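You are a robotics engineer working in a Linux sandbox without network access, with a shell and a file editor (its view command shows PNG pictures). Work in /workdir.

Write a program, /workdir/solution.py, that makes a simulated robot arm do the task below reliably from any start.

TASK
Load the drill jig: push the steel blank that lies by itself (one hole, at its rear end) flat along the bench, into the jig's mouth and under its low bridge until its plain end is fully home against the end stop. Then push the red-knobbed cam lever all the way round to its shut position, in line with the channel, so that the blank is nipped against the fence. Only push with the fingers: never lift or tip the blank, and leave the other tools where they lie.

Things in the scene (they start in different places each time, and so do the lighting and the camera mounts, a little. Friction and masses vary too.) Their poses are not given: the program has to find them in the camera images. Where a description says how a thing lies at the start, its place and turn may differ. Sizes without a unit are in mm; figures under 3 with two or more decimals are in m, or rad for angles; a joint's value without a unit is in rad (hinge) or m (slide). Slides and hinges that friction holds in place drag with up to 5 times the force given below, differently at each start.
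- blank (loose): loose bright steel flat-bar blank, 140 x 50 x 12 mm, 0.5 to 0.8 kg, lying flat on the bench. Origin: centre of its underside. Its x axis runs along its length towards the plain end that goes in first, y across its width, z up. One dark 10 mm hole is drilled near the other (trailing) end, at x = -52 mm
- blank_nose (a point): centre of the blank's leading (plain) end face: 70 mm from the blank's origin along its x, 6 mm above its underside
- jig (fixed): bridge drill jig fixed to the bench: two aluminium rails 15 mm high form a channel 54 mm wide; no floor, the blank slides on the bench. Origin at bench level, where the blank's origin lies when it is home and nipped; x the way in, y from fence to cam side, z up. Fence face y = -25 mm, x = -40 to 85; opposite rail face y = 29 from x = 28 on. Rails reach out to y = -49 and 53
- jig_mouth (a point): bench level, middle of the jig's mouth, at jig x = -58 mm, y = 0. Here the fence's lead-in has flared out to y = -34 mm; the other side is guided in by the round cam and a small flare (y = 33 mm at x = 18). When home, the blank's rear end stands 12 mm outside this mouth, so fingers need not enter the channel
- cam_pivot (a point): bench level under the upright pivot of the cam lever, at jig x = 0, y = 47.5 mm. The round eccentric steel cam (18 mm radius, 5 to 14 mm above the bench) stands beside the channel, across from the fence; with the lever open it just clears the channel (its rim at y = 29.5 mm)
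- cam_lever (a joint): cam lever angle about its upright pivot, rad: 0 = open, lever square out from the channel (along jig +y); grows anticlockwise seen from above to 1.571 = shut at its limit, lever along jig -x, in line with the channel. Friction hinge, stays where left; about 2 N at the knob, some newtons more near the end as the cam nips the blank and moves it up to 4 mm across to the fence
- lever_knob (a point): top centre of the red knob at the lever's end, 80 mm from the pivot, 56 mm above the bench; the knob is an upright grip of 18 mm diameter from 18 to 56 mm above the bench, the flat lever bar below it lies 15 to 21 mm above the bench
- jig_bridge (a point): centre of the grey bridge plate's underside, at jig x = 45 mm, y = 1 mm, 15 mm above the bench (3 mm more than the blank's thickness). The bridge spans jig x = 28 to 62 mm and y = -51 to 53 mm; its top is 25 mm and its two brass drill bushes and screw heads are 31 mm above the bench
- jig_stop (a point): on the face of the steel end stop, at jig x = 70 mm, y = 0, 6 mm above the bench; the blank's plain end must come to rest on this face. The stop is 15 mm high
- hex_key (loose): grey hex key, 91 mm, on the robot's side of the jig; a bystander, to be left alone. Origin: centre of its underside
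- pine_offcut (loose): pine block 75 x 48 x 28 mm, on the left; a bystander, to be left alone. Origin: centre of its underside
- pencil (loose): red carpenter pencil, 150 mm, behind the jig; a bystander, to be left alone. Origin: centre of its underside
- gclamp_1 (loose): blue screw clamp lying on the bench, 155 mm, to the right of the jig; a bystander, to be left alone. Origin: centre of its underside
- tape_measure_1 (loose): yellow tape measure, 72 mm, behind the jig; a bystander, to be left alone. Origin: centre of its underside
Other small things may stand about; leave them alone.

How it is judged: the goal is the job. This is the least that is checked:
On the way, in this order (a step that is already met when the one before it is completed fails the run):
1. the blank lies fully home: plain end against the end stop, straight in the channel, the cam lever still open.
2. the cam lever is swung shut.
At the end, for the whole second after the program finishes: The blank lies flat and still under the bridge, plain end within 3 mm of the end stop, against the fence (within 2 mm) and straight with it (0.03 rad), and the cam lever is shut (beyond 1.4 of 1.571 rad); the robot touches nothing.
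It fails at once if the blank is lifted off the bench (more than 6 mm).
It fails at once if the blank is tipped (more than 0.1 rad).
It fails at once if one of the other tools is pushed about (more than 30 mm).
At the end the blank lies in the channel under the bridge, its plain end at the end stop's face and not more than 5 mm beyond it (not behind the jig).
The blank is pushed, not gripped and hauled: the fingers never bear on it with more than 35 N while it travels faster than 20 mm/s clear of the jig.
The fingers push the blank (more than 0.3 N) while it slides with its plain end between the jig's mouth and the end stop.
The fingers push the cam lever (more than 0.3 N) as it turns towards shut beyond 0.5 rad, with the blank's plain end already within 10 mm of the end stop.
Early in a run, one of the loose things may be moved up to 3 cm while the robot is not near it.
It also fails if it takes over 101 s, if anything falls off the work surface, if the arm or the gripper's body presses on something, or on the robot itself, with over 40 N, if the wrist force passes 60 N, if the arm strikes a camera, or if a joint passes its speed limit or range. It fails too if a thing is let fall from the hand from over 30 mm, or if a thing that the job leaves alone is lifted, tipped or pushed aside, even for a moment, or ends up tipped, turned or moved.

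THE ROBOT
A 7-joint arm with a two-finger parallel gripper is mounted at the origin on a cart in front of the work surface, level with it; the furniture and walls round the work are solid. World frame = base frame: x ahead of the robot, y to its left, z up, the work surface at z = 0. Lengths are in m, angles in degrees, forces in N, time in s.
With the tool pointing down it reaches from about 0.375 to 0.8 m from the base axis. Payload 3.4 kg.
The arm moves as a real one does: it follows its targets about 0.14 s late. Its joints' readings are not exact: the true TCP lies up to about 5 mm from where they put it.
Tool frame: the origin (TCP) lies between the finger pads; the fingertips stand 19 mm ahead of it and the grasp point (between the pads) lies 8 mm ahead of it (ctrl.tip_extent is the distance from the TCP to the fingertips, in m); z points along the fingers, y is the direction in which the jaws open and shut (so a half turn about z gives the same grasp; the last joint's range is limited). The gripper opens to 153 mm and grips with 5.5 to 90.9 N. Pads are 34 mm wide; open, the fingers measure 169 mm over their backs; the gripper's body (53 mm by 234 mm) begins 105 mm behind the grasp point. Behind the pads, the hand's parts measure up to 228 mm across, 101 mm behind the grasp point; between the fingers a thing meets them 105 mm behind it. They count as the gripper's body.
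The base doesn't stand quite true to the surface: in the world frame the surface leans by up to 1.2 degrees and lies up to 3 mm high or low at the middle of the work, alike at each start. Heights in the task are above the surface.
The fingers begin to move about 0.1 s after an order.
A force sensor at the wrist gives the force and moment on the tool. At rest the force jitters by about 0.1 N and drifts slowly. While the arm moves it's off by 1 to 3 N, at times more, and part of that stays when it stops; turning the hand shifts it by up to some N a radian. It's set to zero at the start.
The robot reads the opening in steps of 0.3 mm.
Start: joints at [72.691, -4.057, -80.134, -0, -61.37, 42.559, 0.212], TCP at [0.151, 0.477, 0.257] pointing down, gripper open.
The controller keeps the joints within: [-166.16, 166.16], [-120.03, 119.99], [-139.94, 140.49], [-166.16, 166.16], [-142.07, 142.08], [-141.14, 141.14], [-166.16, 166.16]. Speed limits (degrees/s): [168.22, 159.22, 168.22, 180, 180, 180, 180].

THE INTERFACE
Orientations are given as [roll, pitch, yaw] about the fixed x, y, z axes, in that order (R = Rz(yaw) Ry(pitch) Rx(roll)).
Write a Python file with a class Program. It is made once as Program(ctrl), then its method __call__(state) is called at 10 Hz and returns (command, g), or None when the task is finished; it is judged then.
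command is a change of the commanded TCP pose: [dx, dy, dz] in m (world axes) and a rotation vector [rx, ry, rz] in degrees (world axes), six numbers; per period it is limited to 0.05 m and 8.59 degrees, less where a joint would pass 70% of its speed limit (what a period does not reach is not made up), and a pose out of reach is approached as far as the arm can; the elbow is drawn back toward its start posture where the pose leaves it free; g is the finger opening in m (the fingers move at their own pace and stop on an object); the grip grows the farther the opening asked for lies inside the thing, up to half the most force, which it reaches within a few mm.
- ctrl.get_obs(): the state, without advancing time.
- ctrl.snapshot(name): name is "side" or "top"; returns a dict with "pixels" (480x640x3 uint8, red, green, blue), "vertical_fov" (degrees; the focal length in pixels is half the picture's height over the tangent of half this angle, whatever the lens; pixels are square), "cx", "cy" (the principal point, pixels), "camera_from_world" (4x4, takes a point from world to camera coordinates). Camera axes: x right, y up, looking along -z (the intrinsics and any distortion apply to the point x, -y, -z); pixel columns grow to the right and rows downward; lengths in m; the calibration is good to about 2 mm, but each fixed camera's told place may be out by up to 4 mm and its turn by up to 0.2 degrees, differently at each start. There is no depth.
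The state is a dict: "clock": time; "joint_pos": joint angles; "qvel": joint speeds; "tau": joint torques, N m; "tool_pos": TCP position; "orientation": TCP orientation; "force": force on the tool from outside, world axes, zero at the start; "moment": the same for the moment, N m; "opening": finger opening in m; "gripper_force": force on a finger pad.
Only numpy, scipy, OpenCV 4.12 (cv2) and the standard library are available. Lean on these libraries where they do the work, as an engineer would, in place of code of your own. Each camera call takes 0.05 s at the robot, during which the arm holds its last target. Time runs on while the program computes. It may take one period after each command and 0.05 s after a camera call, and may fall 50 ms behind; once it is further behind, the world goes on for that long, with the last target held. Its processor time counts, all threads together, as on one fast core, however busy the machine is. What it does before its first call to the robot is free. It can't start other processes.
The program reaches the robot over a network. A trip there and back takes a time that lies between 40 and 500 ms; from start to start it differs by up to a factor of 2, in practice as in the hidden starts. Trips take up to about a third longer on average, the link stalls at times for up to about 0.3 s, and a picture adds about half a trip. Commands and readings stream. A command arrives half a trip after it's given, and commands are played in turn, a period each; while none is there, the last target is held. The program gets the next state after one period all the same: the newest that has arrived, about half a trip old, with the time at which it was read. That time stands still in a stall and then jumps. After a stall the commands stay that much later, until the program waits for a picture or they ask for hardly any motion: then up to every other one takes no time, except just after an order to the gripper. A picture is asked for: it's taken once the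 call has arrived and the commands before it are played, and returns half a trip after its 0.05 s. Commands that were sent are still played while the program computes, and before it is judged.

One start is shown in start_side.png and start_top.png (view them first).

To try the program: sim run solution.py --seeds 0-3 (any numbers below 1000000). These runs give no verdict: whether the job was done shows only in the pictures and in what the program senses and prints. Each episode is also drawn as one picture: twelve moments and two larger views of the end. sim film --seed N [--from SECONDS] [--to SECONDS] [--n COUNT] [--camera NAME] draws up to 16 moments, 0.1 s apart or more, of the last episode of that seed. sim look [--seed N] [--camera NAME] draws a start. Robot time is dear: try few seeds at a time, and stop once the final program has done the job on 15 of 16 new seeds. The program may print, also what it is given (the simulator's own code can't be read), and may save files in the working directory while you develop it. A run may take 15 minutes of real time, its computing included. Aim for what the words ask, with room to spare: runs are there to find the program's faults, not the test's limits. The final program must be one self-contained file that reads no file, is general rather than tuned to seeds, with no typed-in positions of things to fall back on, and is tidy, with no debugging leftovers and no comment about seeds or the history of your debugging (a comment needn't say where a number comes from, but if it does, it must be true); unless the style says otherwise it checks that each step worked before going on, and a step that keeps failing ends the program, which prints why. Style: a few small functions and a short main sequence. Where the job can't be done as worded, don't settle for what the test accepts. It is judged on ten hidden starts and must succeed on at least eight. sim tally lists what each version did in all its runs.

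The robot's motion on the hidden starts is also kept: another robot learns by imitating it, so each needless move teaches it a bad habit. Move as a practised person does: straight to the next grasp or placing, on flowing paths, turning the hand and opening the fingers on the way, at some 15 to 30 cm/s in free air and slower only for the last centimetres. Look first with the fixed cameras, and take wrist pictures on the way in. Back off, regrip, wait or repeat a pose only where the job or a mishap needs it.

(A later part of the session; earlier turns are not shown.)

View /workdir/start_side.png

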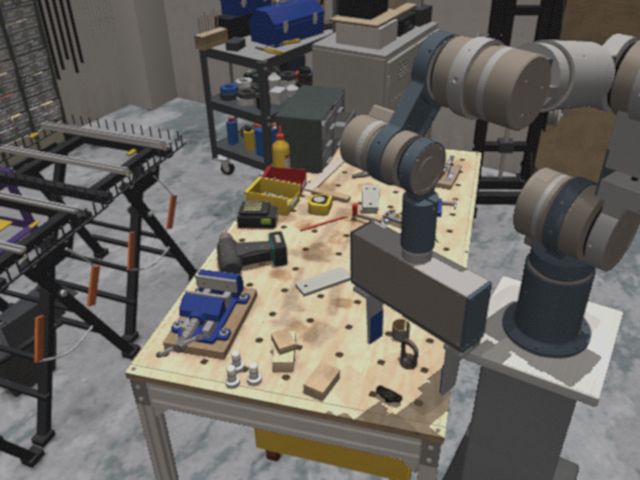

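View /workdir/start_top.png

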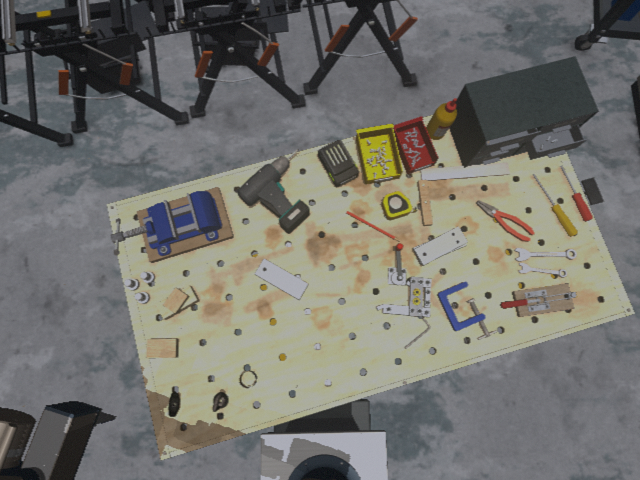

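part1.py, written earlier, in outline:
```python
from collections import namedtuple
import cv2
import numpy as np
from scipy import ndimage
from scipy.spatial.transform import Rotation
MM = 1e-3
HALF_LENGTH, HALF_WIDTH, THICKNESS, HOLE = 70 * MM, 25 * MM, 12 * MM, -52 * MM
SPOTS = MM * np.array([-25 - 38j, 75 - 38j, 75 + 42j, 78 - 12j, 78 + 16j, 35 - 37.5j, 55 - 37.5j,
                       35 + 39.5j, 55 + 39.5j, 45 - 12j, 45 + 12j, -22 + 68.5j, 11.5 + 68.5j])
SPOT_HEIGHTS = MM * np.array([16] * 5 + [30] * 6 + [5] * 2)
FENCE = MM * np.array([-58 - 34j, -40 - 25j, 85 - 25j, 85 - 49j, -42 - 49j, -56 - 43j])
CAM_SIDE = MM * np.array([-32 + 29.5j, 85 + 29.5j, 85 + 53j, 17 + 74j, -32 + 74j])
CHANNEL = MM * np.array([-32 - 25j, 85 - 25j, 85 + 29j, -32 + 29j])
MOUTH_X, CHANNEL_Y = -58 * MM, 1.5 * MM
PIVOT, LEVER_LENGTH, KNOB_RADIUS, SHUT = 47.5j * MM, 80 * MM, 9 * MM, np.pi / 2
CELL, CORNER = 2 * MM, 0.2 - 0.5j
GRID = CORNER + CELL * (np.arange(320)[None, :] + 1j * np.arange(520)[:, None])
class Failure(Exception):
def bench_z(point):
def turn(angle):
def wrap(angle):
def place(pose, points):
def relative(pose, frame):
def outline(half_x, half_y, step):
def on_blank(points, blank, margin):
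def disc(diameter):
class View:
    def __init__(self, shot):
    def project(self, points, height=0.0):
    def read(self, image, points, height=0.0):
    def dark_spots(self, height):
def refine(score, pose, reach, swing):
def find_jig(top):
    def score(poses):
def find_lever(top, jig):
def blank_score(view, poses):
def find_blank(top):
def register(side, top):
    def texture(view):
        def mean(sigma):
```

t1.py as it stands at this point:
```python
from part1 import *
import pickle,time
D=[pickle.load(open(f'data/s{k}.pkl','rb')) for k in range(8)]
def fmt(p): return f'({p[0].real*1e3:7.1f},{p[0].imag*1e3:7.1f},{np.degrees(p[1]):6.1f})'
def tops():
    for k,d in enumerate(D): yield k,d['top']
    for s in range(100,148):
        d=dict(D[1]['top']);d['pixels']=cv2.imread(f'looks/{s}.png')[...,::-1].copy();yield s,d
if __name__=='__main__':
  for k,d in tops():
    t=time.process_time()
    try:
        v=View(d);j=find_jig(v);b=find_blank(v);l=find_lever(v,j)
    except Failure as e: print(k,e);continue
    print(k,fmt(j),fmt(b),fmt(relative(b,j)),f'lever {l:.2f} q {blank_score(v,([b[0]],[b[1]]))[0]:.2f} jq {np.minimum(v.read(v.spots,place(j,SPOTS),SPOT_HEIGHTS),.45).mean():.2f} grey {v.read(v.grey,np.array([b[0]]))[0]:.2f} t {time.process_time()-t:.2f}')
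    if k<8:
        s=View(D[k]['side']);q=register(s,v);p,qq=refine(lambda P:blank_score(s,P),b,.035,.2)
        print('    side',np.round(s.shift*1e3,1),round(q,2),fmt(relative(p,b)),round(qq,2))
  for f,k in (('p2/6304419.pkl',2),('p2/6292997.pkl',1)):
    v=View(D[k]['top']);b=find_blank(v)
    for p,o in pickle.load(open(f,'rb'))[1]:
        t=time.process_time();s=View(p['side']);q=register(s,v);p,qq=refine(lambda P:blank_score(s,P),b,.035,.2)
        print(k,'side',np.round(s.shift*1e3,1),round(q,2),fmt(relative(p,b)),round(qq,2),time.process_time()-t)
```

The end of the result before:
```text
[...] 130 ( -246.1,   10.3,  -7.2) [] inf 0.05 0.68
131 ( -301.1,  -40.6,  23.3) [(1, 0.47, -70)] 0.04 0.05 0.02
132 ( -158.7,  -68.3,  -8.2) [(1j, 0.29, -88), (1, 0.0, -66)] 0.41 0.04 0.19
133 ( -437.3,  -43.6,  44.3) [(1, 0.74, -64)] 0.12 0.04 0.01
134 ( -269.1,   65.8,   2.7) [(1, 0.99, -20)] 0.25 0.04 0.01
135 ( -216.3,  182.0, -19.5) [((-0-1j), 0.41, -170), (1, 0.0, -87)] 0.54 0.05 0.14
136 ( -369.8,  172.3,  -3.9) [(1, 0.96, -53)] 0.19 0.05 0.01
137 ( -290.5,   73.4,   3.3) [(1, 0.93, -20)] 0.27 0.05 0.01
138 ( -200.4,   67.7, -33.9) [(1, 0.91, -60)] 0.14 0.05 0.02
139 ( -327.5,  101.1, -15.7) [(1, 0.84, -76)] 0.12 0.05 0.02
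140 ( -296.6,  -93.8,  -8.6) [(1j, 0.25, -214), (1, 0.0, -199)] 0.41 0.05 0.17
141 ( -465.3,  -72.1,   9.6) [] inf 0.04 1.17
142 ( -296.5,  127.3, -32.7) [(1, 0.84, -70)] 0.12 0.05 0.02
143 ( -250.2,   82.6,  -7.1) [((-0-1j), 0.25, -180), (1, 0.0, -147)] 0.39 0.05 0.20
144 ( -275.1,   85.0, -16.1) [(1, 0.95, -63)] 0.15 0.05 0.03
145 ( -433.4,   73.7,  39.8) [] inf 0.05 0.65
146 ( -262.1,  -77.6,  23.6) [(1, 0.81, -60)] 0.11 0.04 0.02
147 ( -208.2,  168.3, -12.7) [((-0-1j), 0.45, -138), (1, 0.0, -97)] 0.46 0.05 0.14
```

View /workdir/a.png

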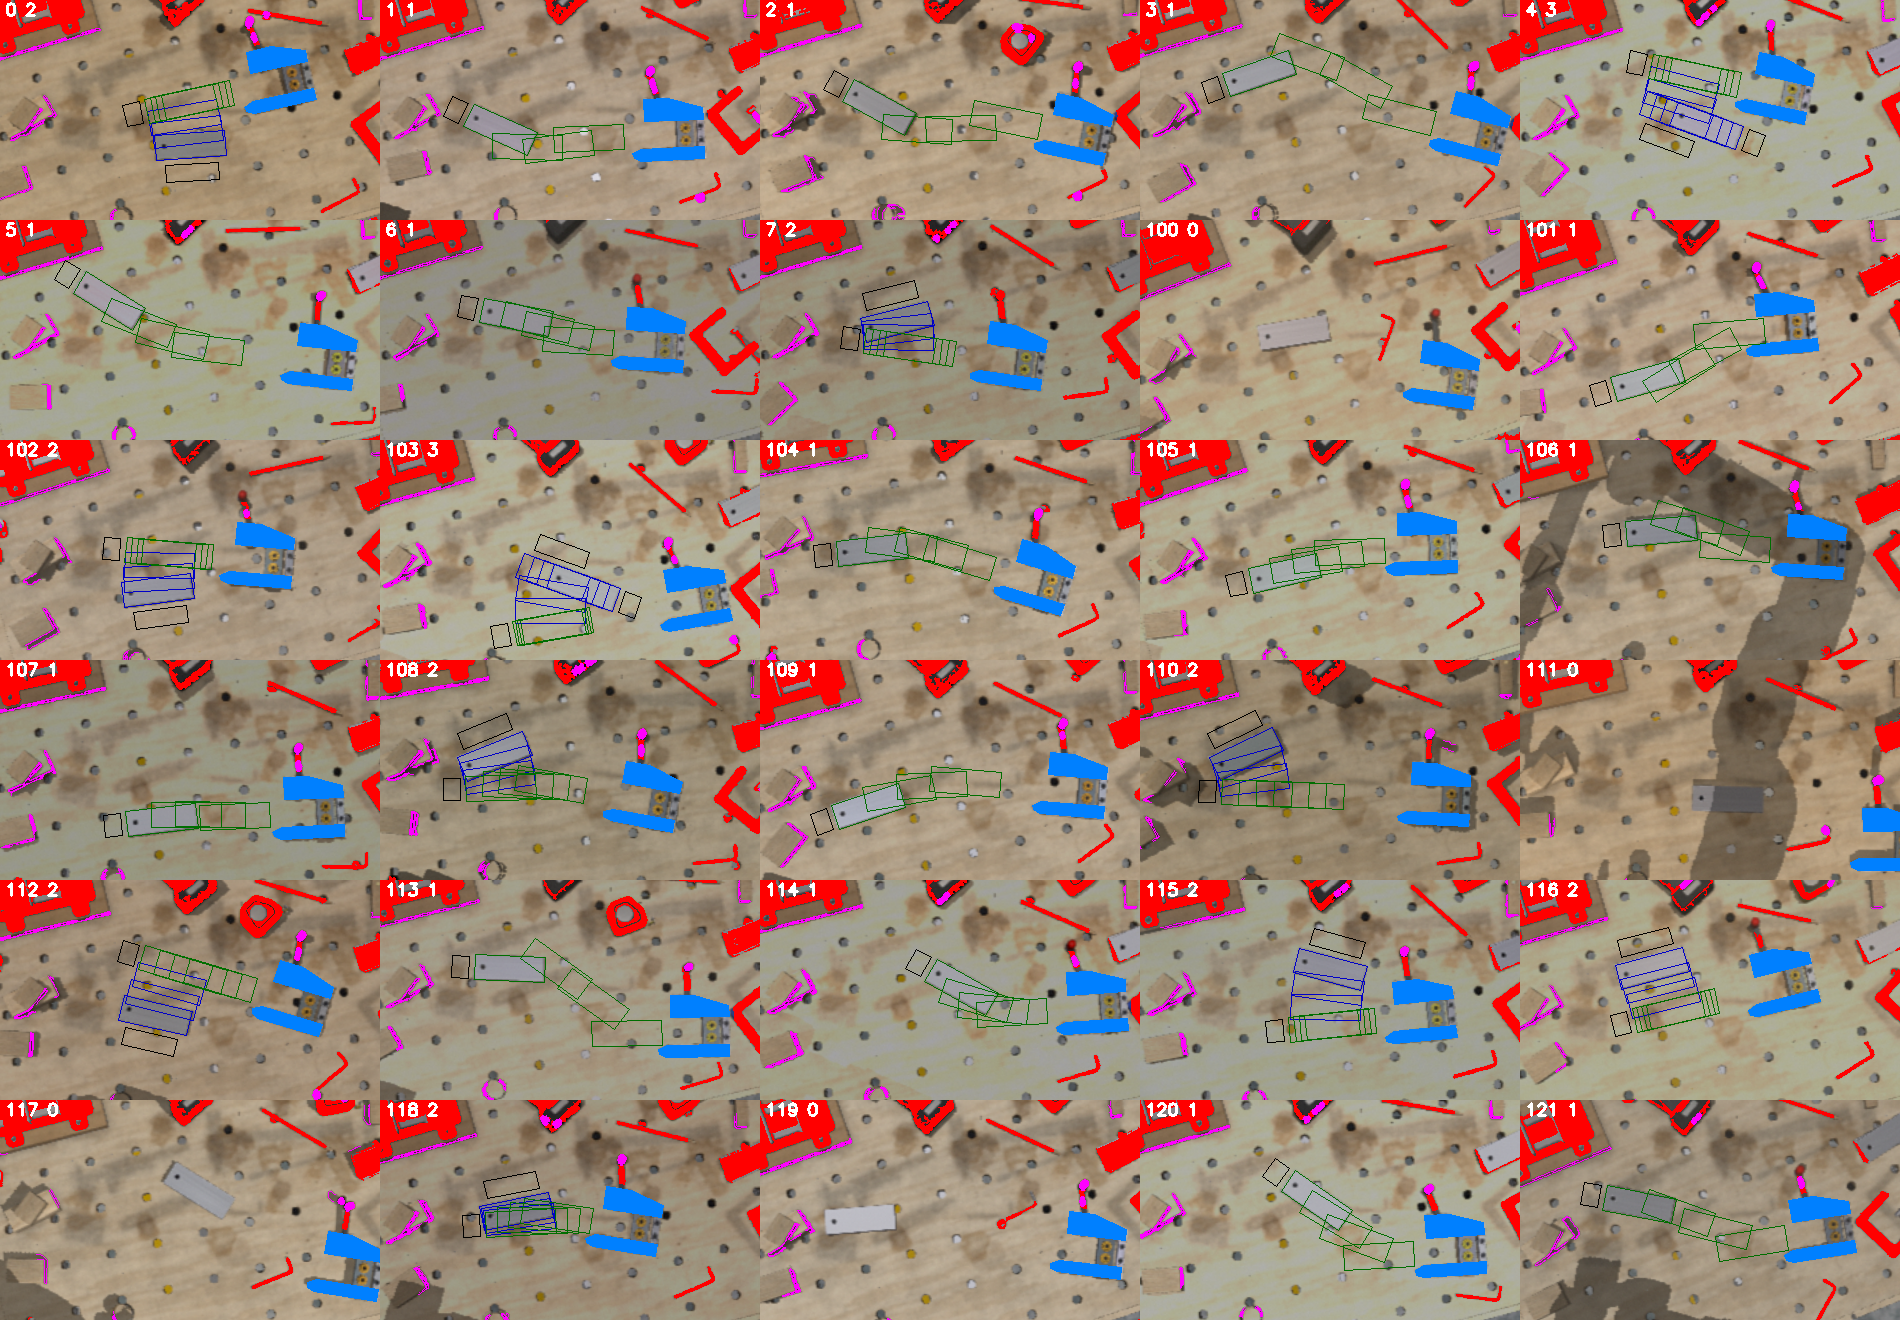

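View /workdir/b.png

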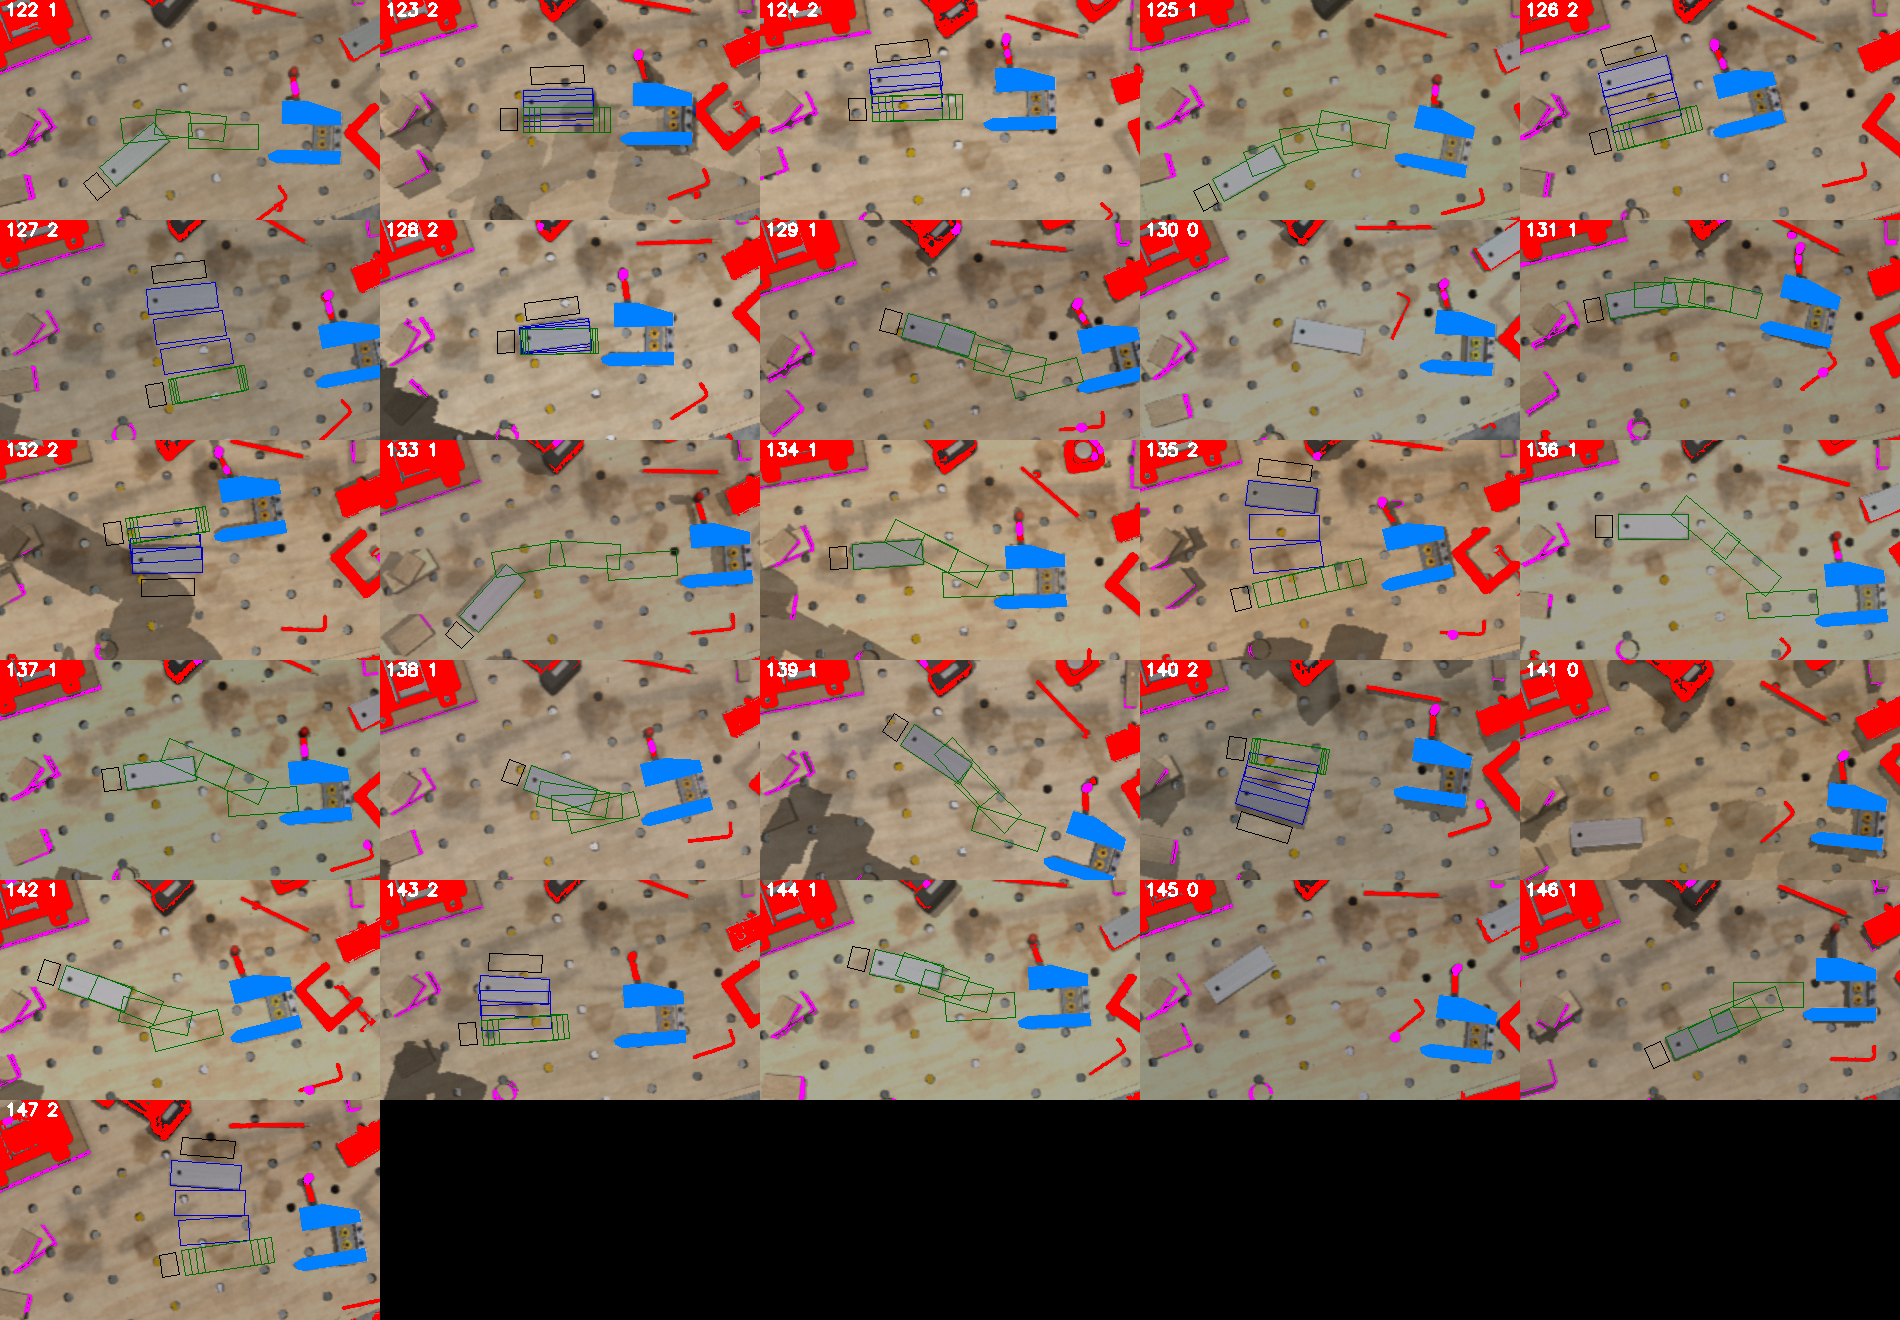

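```bash
cd /workdir; python3 - <<'E'
import pickle,numpy as np
np.set_printoptions(precision=3,suppress=True)
for p,o in pickle.load(open('p2/6304419.pkl','rb'))[1]: print(o['tool_pos'],o['joint_pos'])
E
cat > part3.py <<'E'


# ---------------------------------------------------------------- moving

PUSH_HEIGHT, LOOK_HEIGHT, KNOB_HEIGHT, CLEAR_HEIGHT = 4.5 * MM, 55 * MM, 34 * MM, 85 * MM
AIR_SPEED, LANDING_SPEED, TOUCH_SPEED, PUSH_SPEED, ENTRY_SPEED, CREEP_SPEED = 0.28, 0.1, 0.04, 0.12, 0.06, 0.005
ACCELERATION, PERIOD = 0.6, 0.1
TURN_RADIUS = 0.21  # turning the hand by 1 rad takes as long as moving it this far
STOP_DOUBT = 8 * MM  # how far a hard stop may be from where the cameras put it


def track(points, height, yaw, speed):
    """Rows of x, y, fingertip height above the bench, hand yaw and top speed."""
    return np.column_stack(np.broadcast_arrays(np.real(points), np.imag(points), height, yaw, speed))


def rounded(rows, radius=25 * MM):
    """A track with its corners cut by curves."""
    out, s = [rows[:1]], np.linspace(0, 1, 9)[:, None]
    for before, corner, after in zip(rows, rows[1:], rows[2:]):
        a, b = (corner + (row - corner) * min(0.5, radius / (np.linalg.norm((row - corner)[:3]) + 1e-9))
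                for row in (before, after))
        out.append(a * (1 - s) ** 2 + 2 * corner * s * (1 - s) + b * s ** 2)
    return np.vstack(out + [rows[-1:]])


def timed(rows):
    """The track's poses, one per period, with smooth changes of speed."""
    steps = np.diff(rows, axis=0)
    along = np.r_[0, np.cumsum(np.maximum(np.linalg.norm(steps[:, :3], axis=1), TURN_RADIUS * abs(steps[:, 3])))]
    s = np.linspace(0, along[-1], int(along[-1] / (0.5 * MM)) + 3)
    square = np.interp(s, along, rows[:, 4]) ** 2
    square[[0, -1]] = 0
    ramp = 2 * ACCELERATION * s
    square = np.minimum(np.minimum.accumulate(square - ramp) + ramp,
                        np.minimum.accumulate((square + ramp)[::-1])[::-1] - ramp)
    speed = np.sqrt(np.maximum(square, 1e-10))
    clock = np.r_[0, np.cumsum(2 * np.diff(s) / (speed[1:] + speed[:-1]))]
    s = np.interp(np.linspace(0, clock[-1], int(clock[-1] / PERIOD) + 2)[1:], clock, s)
    return np.column_stack([np.interp(s, along, column) for column in rows.T[:4]])


class Arm:
    """Moves the downward-pointing hand along tracks; its moves are generators of commands."""

    def __init__(self, ctrl):
        self.tip, self.state = ctrl.tip_extent, ctrl.get_obs()
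        self.target, self.opening = self.state["tool_pos"].copy(), self.state["opening"]
        self.rotation = Rotation.from_euler("xyz", self.state["orientation"], degrees=True)
        self.yaw = np.radians(self.state["orientation"][2])
        self.tare()

    def tare(self):
        self.zero = self.state["force"].copy()

    def row(self, position, speed):
        point = complex(*position[:2])
        return track(point, position[2] - self.tip - bench_z(point), self.yaw, speed)

    def point(self):
        return complex(*self.target[:2])

    def felt_point(self):
        return complex(*self.state["tool_pos"][:2])

    def yaws(self, points, headings):
        """The headings, give or take half turns: within the last joint's range, with least turning."""
        options = headings + np.pi * np.arange(-4, 5)[:, None]
        fits = (abs(options + np.pi - np.angle(points)) < np.radians(158)).all(1)
        return options[np.argmin(abs(options[:, 0] - self.yaw) + 100 * ~fits)]

    def command(self, x, y, height, yaw):
        target = np.array([x, y, bench_z(complex(x, y)) + height + self.tip])
        rotation = Rotation.from_euler("xyz", [np.pi, 0, yaw])
        change = np.r_[target - self.target, (rotation * self.rotation.inv()).as_rotvec(degrees=True)]
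        self.target, self.rotation, self.yaw = target, rotation, yaw
        return change, self.opening

    def follow(self, rows, force_limit=np.inf, dwell=0):
        """Run along a track. If the force passes the limit, ease off at once and return True."""
        poses = timed(np.vstack([self.row(self.target, rows[0, 4]), rows]))
        for pose in list(poses) + [poses[-1]] * dwell:
            yield self.command(*pose)
            if np.linalg.norm(self.state["force"] - self.zero) > force_limit:
                self.stopped_at = self.felt_point()
                yield self.command(*self.row(self.state["tool_pos"], 0)[0, :4])
                return True
        return False

    def fly(self, point, height, yaw, back_off=0j, then=(), **guard):
        """Draw back from whatever was pushed, and go in an arch to a point or on along a track."""
        start, end = self.row(self.target, AIR_SPEED)[0], track(point, height, yaw, AIR_SPEED)[0]
        rows = [start]
        if back_off:
            rows.append(start + [back_off.real, back_off.imag, 2 * MM, 0, 0])
        for low in (rows[-1], end):
            rows.append(np.r_[low[:2], max(low[2], CLEAR_HEIGHT), low[3:]])
        return (yield from self.follow(np.vstack([rounded(np.array(rows + [end]), 40 * MM), *then]), **guard))


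# ---------------------------------------------------------------- the job

BLANK_FORCE, LEVER_FORCE = 10.0, 20.0
CHECK_X = -175 * MM  # the blank's place is checked here, just before its plain end reaches the mouth


class Job:
    def __init__(self, ctrl):
        self.ctrl, self.arm = ctrl, Arm(ctrl)
        self.back_off = 0j

    def survey(self):
        """Find everything with the top camera; the blank's pose is kept in the jig's frame."""
        self.top = View(self.ctrl.snapshot("top"))
        self.jig, blank = find_jig(self.top), find_blank(self.top)
        self.lever = find_lever(self.top, self.jig)
        self.scene, self.blank = map_scene(self.top, self.jig, blank), relative(blank, self.jig)

    def side_view(self):
        side = View(self.ctrl.snapshot("side"))
        register(side, self.top)
        return side

    def sight_blank(self, side, reach, swing):
        """The blank's pose near where it is thought to be, or None if it isn't there."""
        guess = place(self.jig, self.blank[0])[0], self.jig[1] + self.blank[1]
        pose, quality = refine(lambda poses: blank_score(side, poses), guess, reach, swing)
        print("sight", np.round(side.shift * 1e3, 1), np.round(np.array(relative(pose, guess)) * [1e3, 57.3], 1), round(quality, 2))
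        return relative(pose, self.jig) if quality > 0.15 else None

    def hand_track(self, face, points, angles, offset, height, speed):
        """The hand's track that goes with a path of the blank."""
        hand = place(self.jig, np.atleast_1d(points + offset * turn(angles)))
        return track(hand, height, self.arm.yaws(hand, self.jig[1] + np.angle(face.way) + np.atleast_1d(angles)), speed)

    def next_push(self):
        pushes, _ = plan(self.scene, self.blank)
        if not pushes:
            raise Failure("the blank cannot be pushed into the jig without disturbing something else")
        print("plan", np.round(self.blank[0] * 1e3, 1), round(self.blank[1] * 57.3, 1), [(p.face.way, round(float(strain(p.face, p.points[None], p.angles[None])[0]), 2)) for p in pushes])
        return pushes[0]

    def hover(self, face):
        x, y, height, yaw, _ = self.hand_track(face, *self.blank, hand_offset(face, LANDING_GAP), LOOK_HEIGHT, 0)[0]
        self.arm.opening = face.opening
        yield from self.arm.fly(complex(x, y), height, yaw, self.back_off)
        self.back_off = 0j

    def landing(self, face):
        """The track down beside a face and gently up to it."""
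        return rounded(np.vstack([self.arm.row(self.arm.target, AIR_SPEED)] + [
            self.hand_track(face, *self.blank, hand_offset(face, gap), height, speed) for gap, height, speed in (
                (LANDING_GAP, 28 * MM, LANDING_SPEED), (LANDING_GAP, PUSH_HEIGHT, TOUCH_SPEED), (0, PUSH_HEIGHT, TOUCH_SPEED))]), 6 * MM)

    def load_blank(self):
        push = self.next_push()
        for _ in range(7):
            face = push.face
            yield from self.hover(face)
            self.blank = self.sight_blank(self.side_view(), 36 * MM, 0.15)
            push = self.next_push()
            if push.face is not face:
                continue
            self.arm.tare()
            points, angles, offset = push.points, push.angles, hand_offset(face)
            lead_in = self.landing(face)
            if face is not REAR:
                yield from self.arm.follow(np.vstack([lead_in, self.hand_track(face, points, angles, offset, PUSH_HEIGHT, PUSH_SPEED)]), BLANK_FORCE)
                self.blank = points[-1], angles[-1]
                self.back_off = -8 * MM * face.way * turn(self.jig[1] + angles[-1])
                push = self.next_push()
                continue
            points, angles = run_home(push)
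            check = np.argmax(points.real > CHECK_X)
            if points[check].real - points[0].real > 40 * MM:
                yield from self.arm.follow(np.vstack([lead_in, self.hand_track(face, points[:check], angles[:check], offset, PUSH_HEIGHT, PUSH_SPEED)]), BLANK_FORCE)
                self.blank = points[check - 1], angles[check - 1]
                seen = self.sight_blank(self.side_view(), 12 * MM, 0.08)
                points, angles, lead_in = points[check:], angles[check:], lead_in[:0]
            speed = np.interp(points.real, [-150 * MM, -120 * MM, -STOP_DOUBT - 6 * MM, -STOP_DOUBT], [PUSH_SPEED, ENTRY_SPEED, ENTRY_SPEED, CREEP_SPEED])
            hit = yield from self.arm.follow(np.vstack([lead_in, self.hand_track(face, points, angles, offset, PUSH_HEIGHT, speed)]), BLANK_FORCE, 5)
            self.miss = relative((self.arm.felt_point(), 0), self.jig)[0].real - offset
            print("home", hit, self.miss * 1e3)
            self.back_off = -8 * MM * turn(self.jig[1])
            return

    def shut_lever(self):
        radius, behind = 74 * MM, KNOB_RADIUS + FINGER_THICKNESS
        angles = np.r_[self.lever - LANDING_GAP / LEVER_LENGTH, np.arange(self.lever - 0.05, SHUT + 0.15, 0.01)]
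        hand = place(self.jig, PIVOT + self.miss + (behind + 1j * radius) * turn(angles))
        slow = SHUT - STOP_DOUBT / LEVER_LENGTH
        speed = np.interp(angles, [self.lever + 0.05, self.lever + 0.2, slow - 0.15, slow], [TOUCH_SPEED, PUSH_SPEED, PUSH_SPEED, CREEP_SPEED])
        swing = track(hand, KNOB_HEIGHT, self.arm.yaws(hand, self.jig[1] + np.pi / 2 + angles), speed)
        self.arm.opening = 0.0
        yield from self.arm.fly(hand[0], KNOB_HEIGHT, swing[0, 3], self.back_off)
        self.arm.tare()
        hit = yield from self.arm.follow(swing, LEVER_FORCE, 5)
        print("lever", hit, np.angle((relative((self.arm.felt_point(), 0), self.jig)[0] - PIVOT - self.miss) / (behind + 1j * radius)))
        away = 10j * MM * turn(self.jig[1])
        yield from self.arm.fly(self.arm.point() + away, 0.1, self.arm.yaw, away)
        side = self.side_view()
        self.blank = 0j, 0.0
        self.sight_blank(side, 8 * MM, 0.05)
        print("side lever", find_lever(side, self.jig))

    def run(self):
        try:
            self.survey()
            yield from self.load_blank()
            yield from self.shut_lever()
        except Failure as failure:
            print("Stopped:", failure)


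def run_home(push):
    """An entry push carried straight on to just beyond where the end stop should be."""
    x = np.arange(push.points[-1].real + 2 * MM, 1.5 * STOP_DOUBT, 2 * MM)
    return np.r_[push.points, x + 1j * CHANNEL_Y], np.r_[push.angles, 0 * x]


class Program:
    def __init__(self, ctrl):
        self.job = Job(ctrl)
        self.commands = self.job.run()

    def __call__(self, state):
        self.job.arm.state = state
        return next(self.commands, None)
E
cat > devtail.py <<'E'


import pickle, time
class Spy:
    def __init__(s,c): s.c=c; s.tip_extent=c.tip_extent; s.pics=[]; s.last=None
    def get_obs(s): return s.c.get_obs()
    def snapshot(s,n):
        p=s.c.snapshot(n); s.pics.append((n,p,s.last)); return p
Real=Program
class Program(Real):
    def __init__(s,c):
        s.spy=Spy(c); Real.__init__(s,s.spy); s.log=[]; s.start=s.job.arm.row(s.job.arm.target,.28); s.commands=s.all(s.commands)
    def all(s,g):
        yield from g
        a=s.job.arm; print('T',a.state['clock'])
        yield from a.follow(np.vstack([a.row(a.target+[0,0,.1],.28),track(.5+.3j,.25,a.yaw,.28)]))
        v=View(s.spy.snapshot('top')); j=s.job.jig
        try:
            p,q=refine(lambda P:blank_score(v,P)+.3*v.read(v.spots,place(P,np.array([HOLE+0j])),.012)[:,0],j,.008,.05); r=relative(p,j)
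            print('END blank',np.round(r[0]*1e3,1),round(r[1],3),round(q,2),'lever',round(find_lever(v,j),3))
        except Failure as e: print(e)
        k=int(time.time()*1000)%10**8; pickle.dump((s.log,s.spy.pics,j),open(f'/workdir/logs/{k}.pkl','wb')); print('LOG',k)
    def __call__(s,st):
        s.spy.last=st; r=Real.__call__(s,st); a=s.job.arm; s.log.append((st,a.target.copy(),a.yaw)); return r
E
mkdir -p logs; cat part1.py part2.py part3.py devtail.py > dev.py; sim run dev.py --seeds 0-1
```

```text
[0.15  0.7   0.351] [ 78.073  37.032 -27.779  -0.03  -37.621  77.476  18.054]
[0.15  0.7   0.351] [ 78.094  36.521 -29.051  -0.092 -35.463  78.998 108.06 ]
[0.391 0.251 0.035] [  32.85    -4.386 -106.314    0.073  -54.467   23.449  -57.162]
[0.601 0.31  0.035] [ 27.445  30.594 -68.418   0.065 -42.165  38.704 -62.551]
[0.591 0.03  0.035] [  3.062  17.036 -84.289   0.079 -48.035  30.56  -86.952]
[0.401 0.    0.035] [   0.222  -15.14  -115.307    0.085  -60.775   18.956  -89.792]
seed 0: ran (33.64 s, 0.33 s of it while the program computed)
  peaks (forces smoothed over 0.04 s; joint_speed as a share of its limit): {'wrist_N': 23.96, 'joint_speed': 0.37}
  printed:
    plan (-422.6+12j) 33.4 [(1, 0.79)]
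    sight (-11.6+14.4j) [-2.1-0.9j  1.2+0.j ] 0.56
    plan (-423.9+10.1j) 34.6 [(1, 0.8)]
    sight (-11.8+14.4j) [-8.9-0.4j -0.8+0.j ] 0.3
    home True 2.096577558141757
    lever True 1.603950138897007
    sight (-12+15.6j) [ 1.9-5.1j -5.6+0.j ] 0.13
    side lever 1.5750000000000017
    T 29.0333
    END blank (1.4-1.3j) -0.016 0.52 lever 1.605
    LOG 17017260
seed 1: ran (33.42 s, 0.67 s of it while the program computed)
  peaks (forces smoothed over 0.04 s; joint_speed as a share of its limit): {'wrist_N': 23.05, 'joint_speed': 0.45}
  printed:
    plan (-181.2-84j) -8.3 [(1j, 0.29), (1, 0.0)]
    sight (0.4-3.3j) [ 1.4-1.2j -1.4+0.j ] 0.53
    plan (-179.9-85.4j) -9.7 [(1j, 0.34), (1, 0.0)]
    plan (-179.9+1.5j) 0.0 [(1, 0.0)]
    sight (0.2-2.9j) [-0.8-2.8j  1.4+0.j ] 0.59
    plan (-180.7-1.3j) 1.4 [(1, 0.2)]
    home True 6.8195398721188765
    lever True 1.5449910864755683
    sight -2.9j [-2.8-2.8j -1.6+0.j ] 0.14
    side lever 1.6300000000000017
    T 29.325
    END blank (1.2-1.5j) -0.007 0.47 lever 1.605
    LOG 17008939
seed 0 drawn, picture: /workdir/pics/film_12_0.png
seed 1 drawn, picture: /workdir/pics/film_12_1.png
2 run
```

View /workdir/pics/film_12_1.png

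```bash
cd /workdir; cat > plot.py <<'E'
import sys,pickle,numpy as np,cv2
from part1 import *
rows=[];pics=[]
for k in sys.argv[1:]:
    log,P,j=pickle.load(open(f'logs/{k}.pkl','rb'))
    t=np.array([l[0]['clock'] for l in log]);F=np.array([l[0]['force'] for l in log]);X=np.array([l[0]['tool_pos'] for l in log])
    f=(F[:,0]+1j*F[:,1])*turn(-j[1]);v=np.r_[0,np.linalg.norm(np.diff(X,axis=0),axis=1)/np.maximum(np.diff(t),.03)]
    im=np.full((330,1800,3),255,np.uint8)
    for y in range(-25,30,5): cv2.line(im,(0,165-y*6),(1800,165-y*6),(220,)*3 if y else (0,0,0))
    for x in range(36): cv2.line(im,(x*55,0),(x*55,330),(220,)*3);cv2.putText(im,str(x),(x*55,325),0,.4,(0,0,0))
    for y,c in ((f.real,(0,0,255)),(f.imag,(0,160,0)),(F[:,2],(255,0,0)),(v*100-25,(0,0,0)),((X[:,2]-.019)*100,(200,0,200))):
        cv2.polylines(im,[np.int32(np.c_[t*55,165-y*6])],False,c)
    rows.append(im);r=[]
    for n,p,st in P:
        if n=='side':
            u,v=View(p).project(np.array([complex(*st['tool_pos'][:2])]),.02)
            r.append(cv2.resize(cv2.getRectSubPix(p['pixels'][...,::-1].copy(),(150,110),(float(u[0])+15,float(v[0])-10)),None,fx=3,fy=3,interpolation=cv2.INTER_CUBIC))
    r=r[-4:];r+=[np.zeros((330,450,3),np.uint8)]*(4-len(r));rows.append(np.hstack(r))
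cv2.imwrite('a.png',np.vstack(rows))
E
python3 plot.py 17017260 17008939
```

View /workdir/a.png

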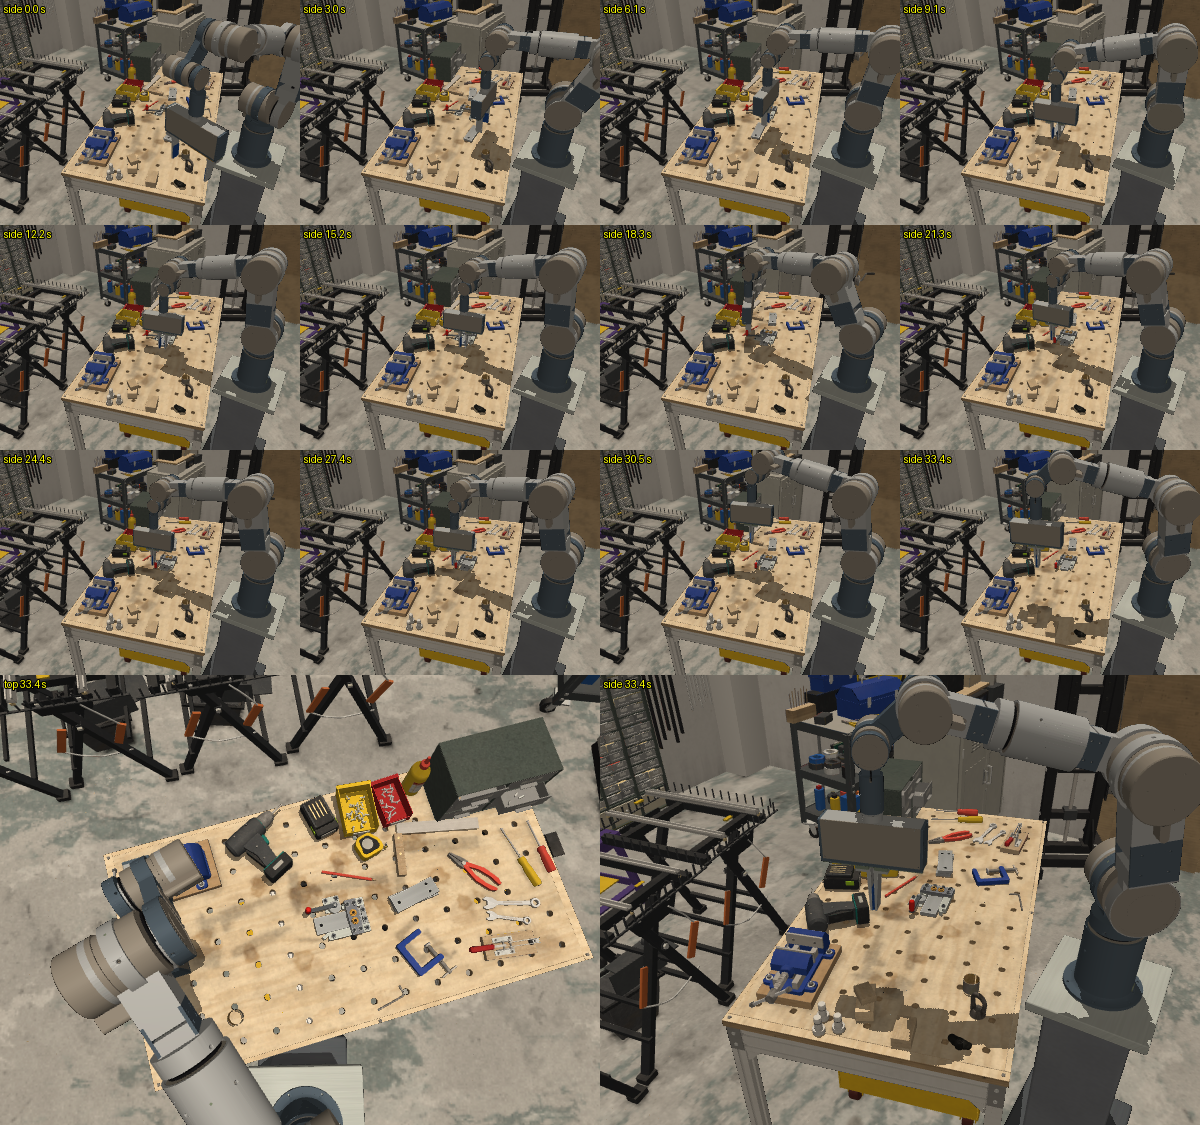

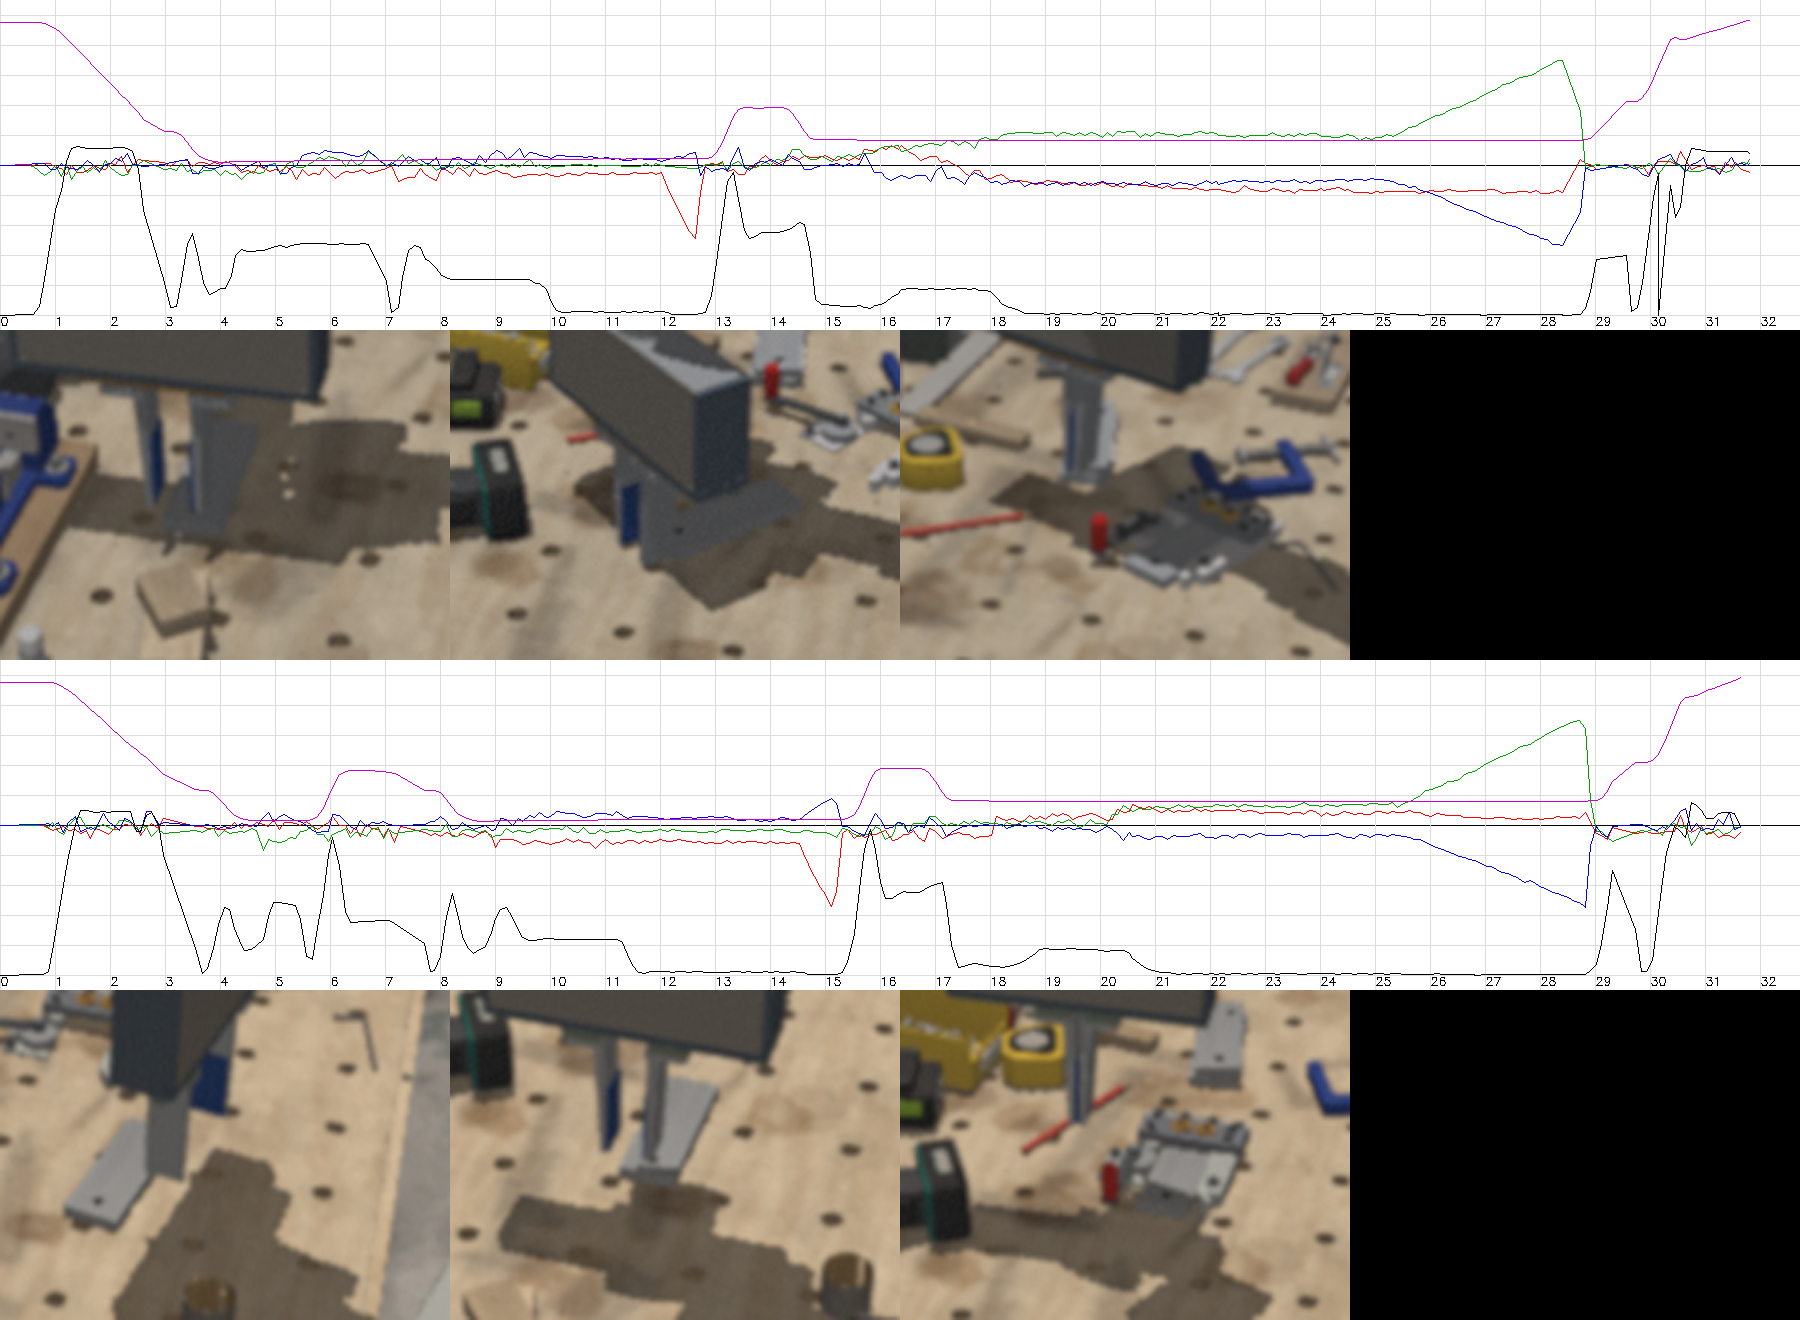

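```bash
cd /workdir; cat > t4.py <<'E'
exec(open('part1.py').read()+open('part2.py').read())
from t1 import tops
ims=[]
for k,d in tops():
    if k not in (100,111,117,119,130,141,145,101): continue
    v=View(d);j=find_jig(v);b=find_blank(v);sc=map_scene(v,j,b)
    Y,X=np.mgrid[.1:-.06:-.0004,-.27:.03:.0004];W=place(j,X+1j*Y)
    im=np.dstack([v.read(np.ascontiguousarray(d['pixels'][...,i]),W,.004) for i in (2,1,0)])
    dd=clearance(sc.things,W.reshape(-1,1)[:1]) if 0 else cv2.remap(sc.things,np.float32((W-CORNER).real/CELL),np.float32((W-CORNER).imag/CELL),1)
    c,_=cv2.findContours(np.uint8(dd<0),1,1);cv2.drawContours(im,c,-1,(0,0,255))
    for y in (-25,25): cv2.line(im,(0,int((100-y)/.4)),(750,int((100-y)/.4)),(0,200,0))
    for x in (-200,-150,-100,-58): cv2.line(im,(int((x+270)/.4),0),(int((x+270)/.4),400),(255,0,0))
    cv2.putText(im,str(k),(5,25),0,.8,(255,255,255),2);ims.append(im[:400,:750])
cv2.imwrite('a.png',np.vstack([np.hstack(ims[i:i+2]) for i in range(0,8,2)]))
E
python3 t4.py
```

View /workdir/a.png

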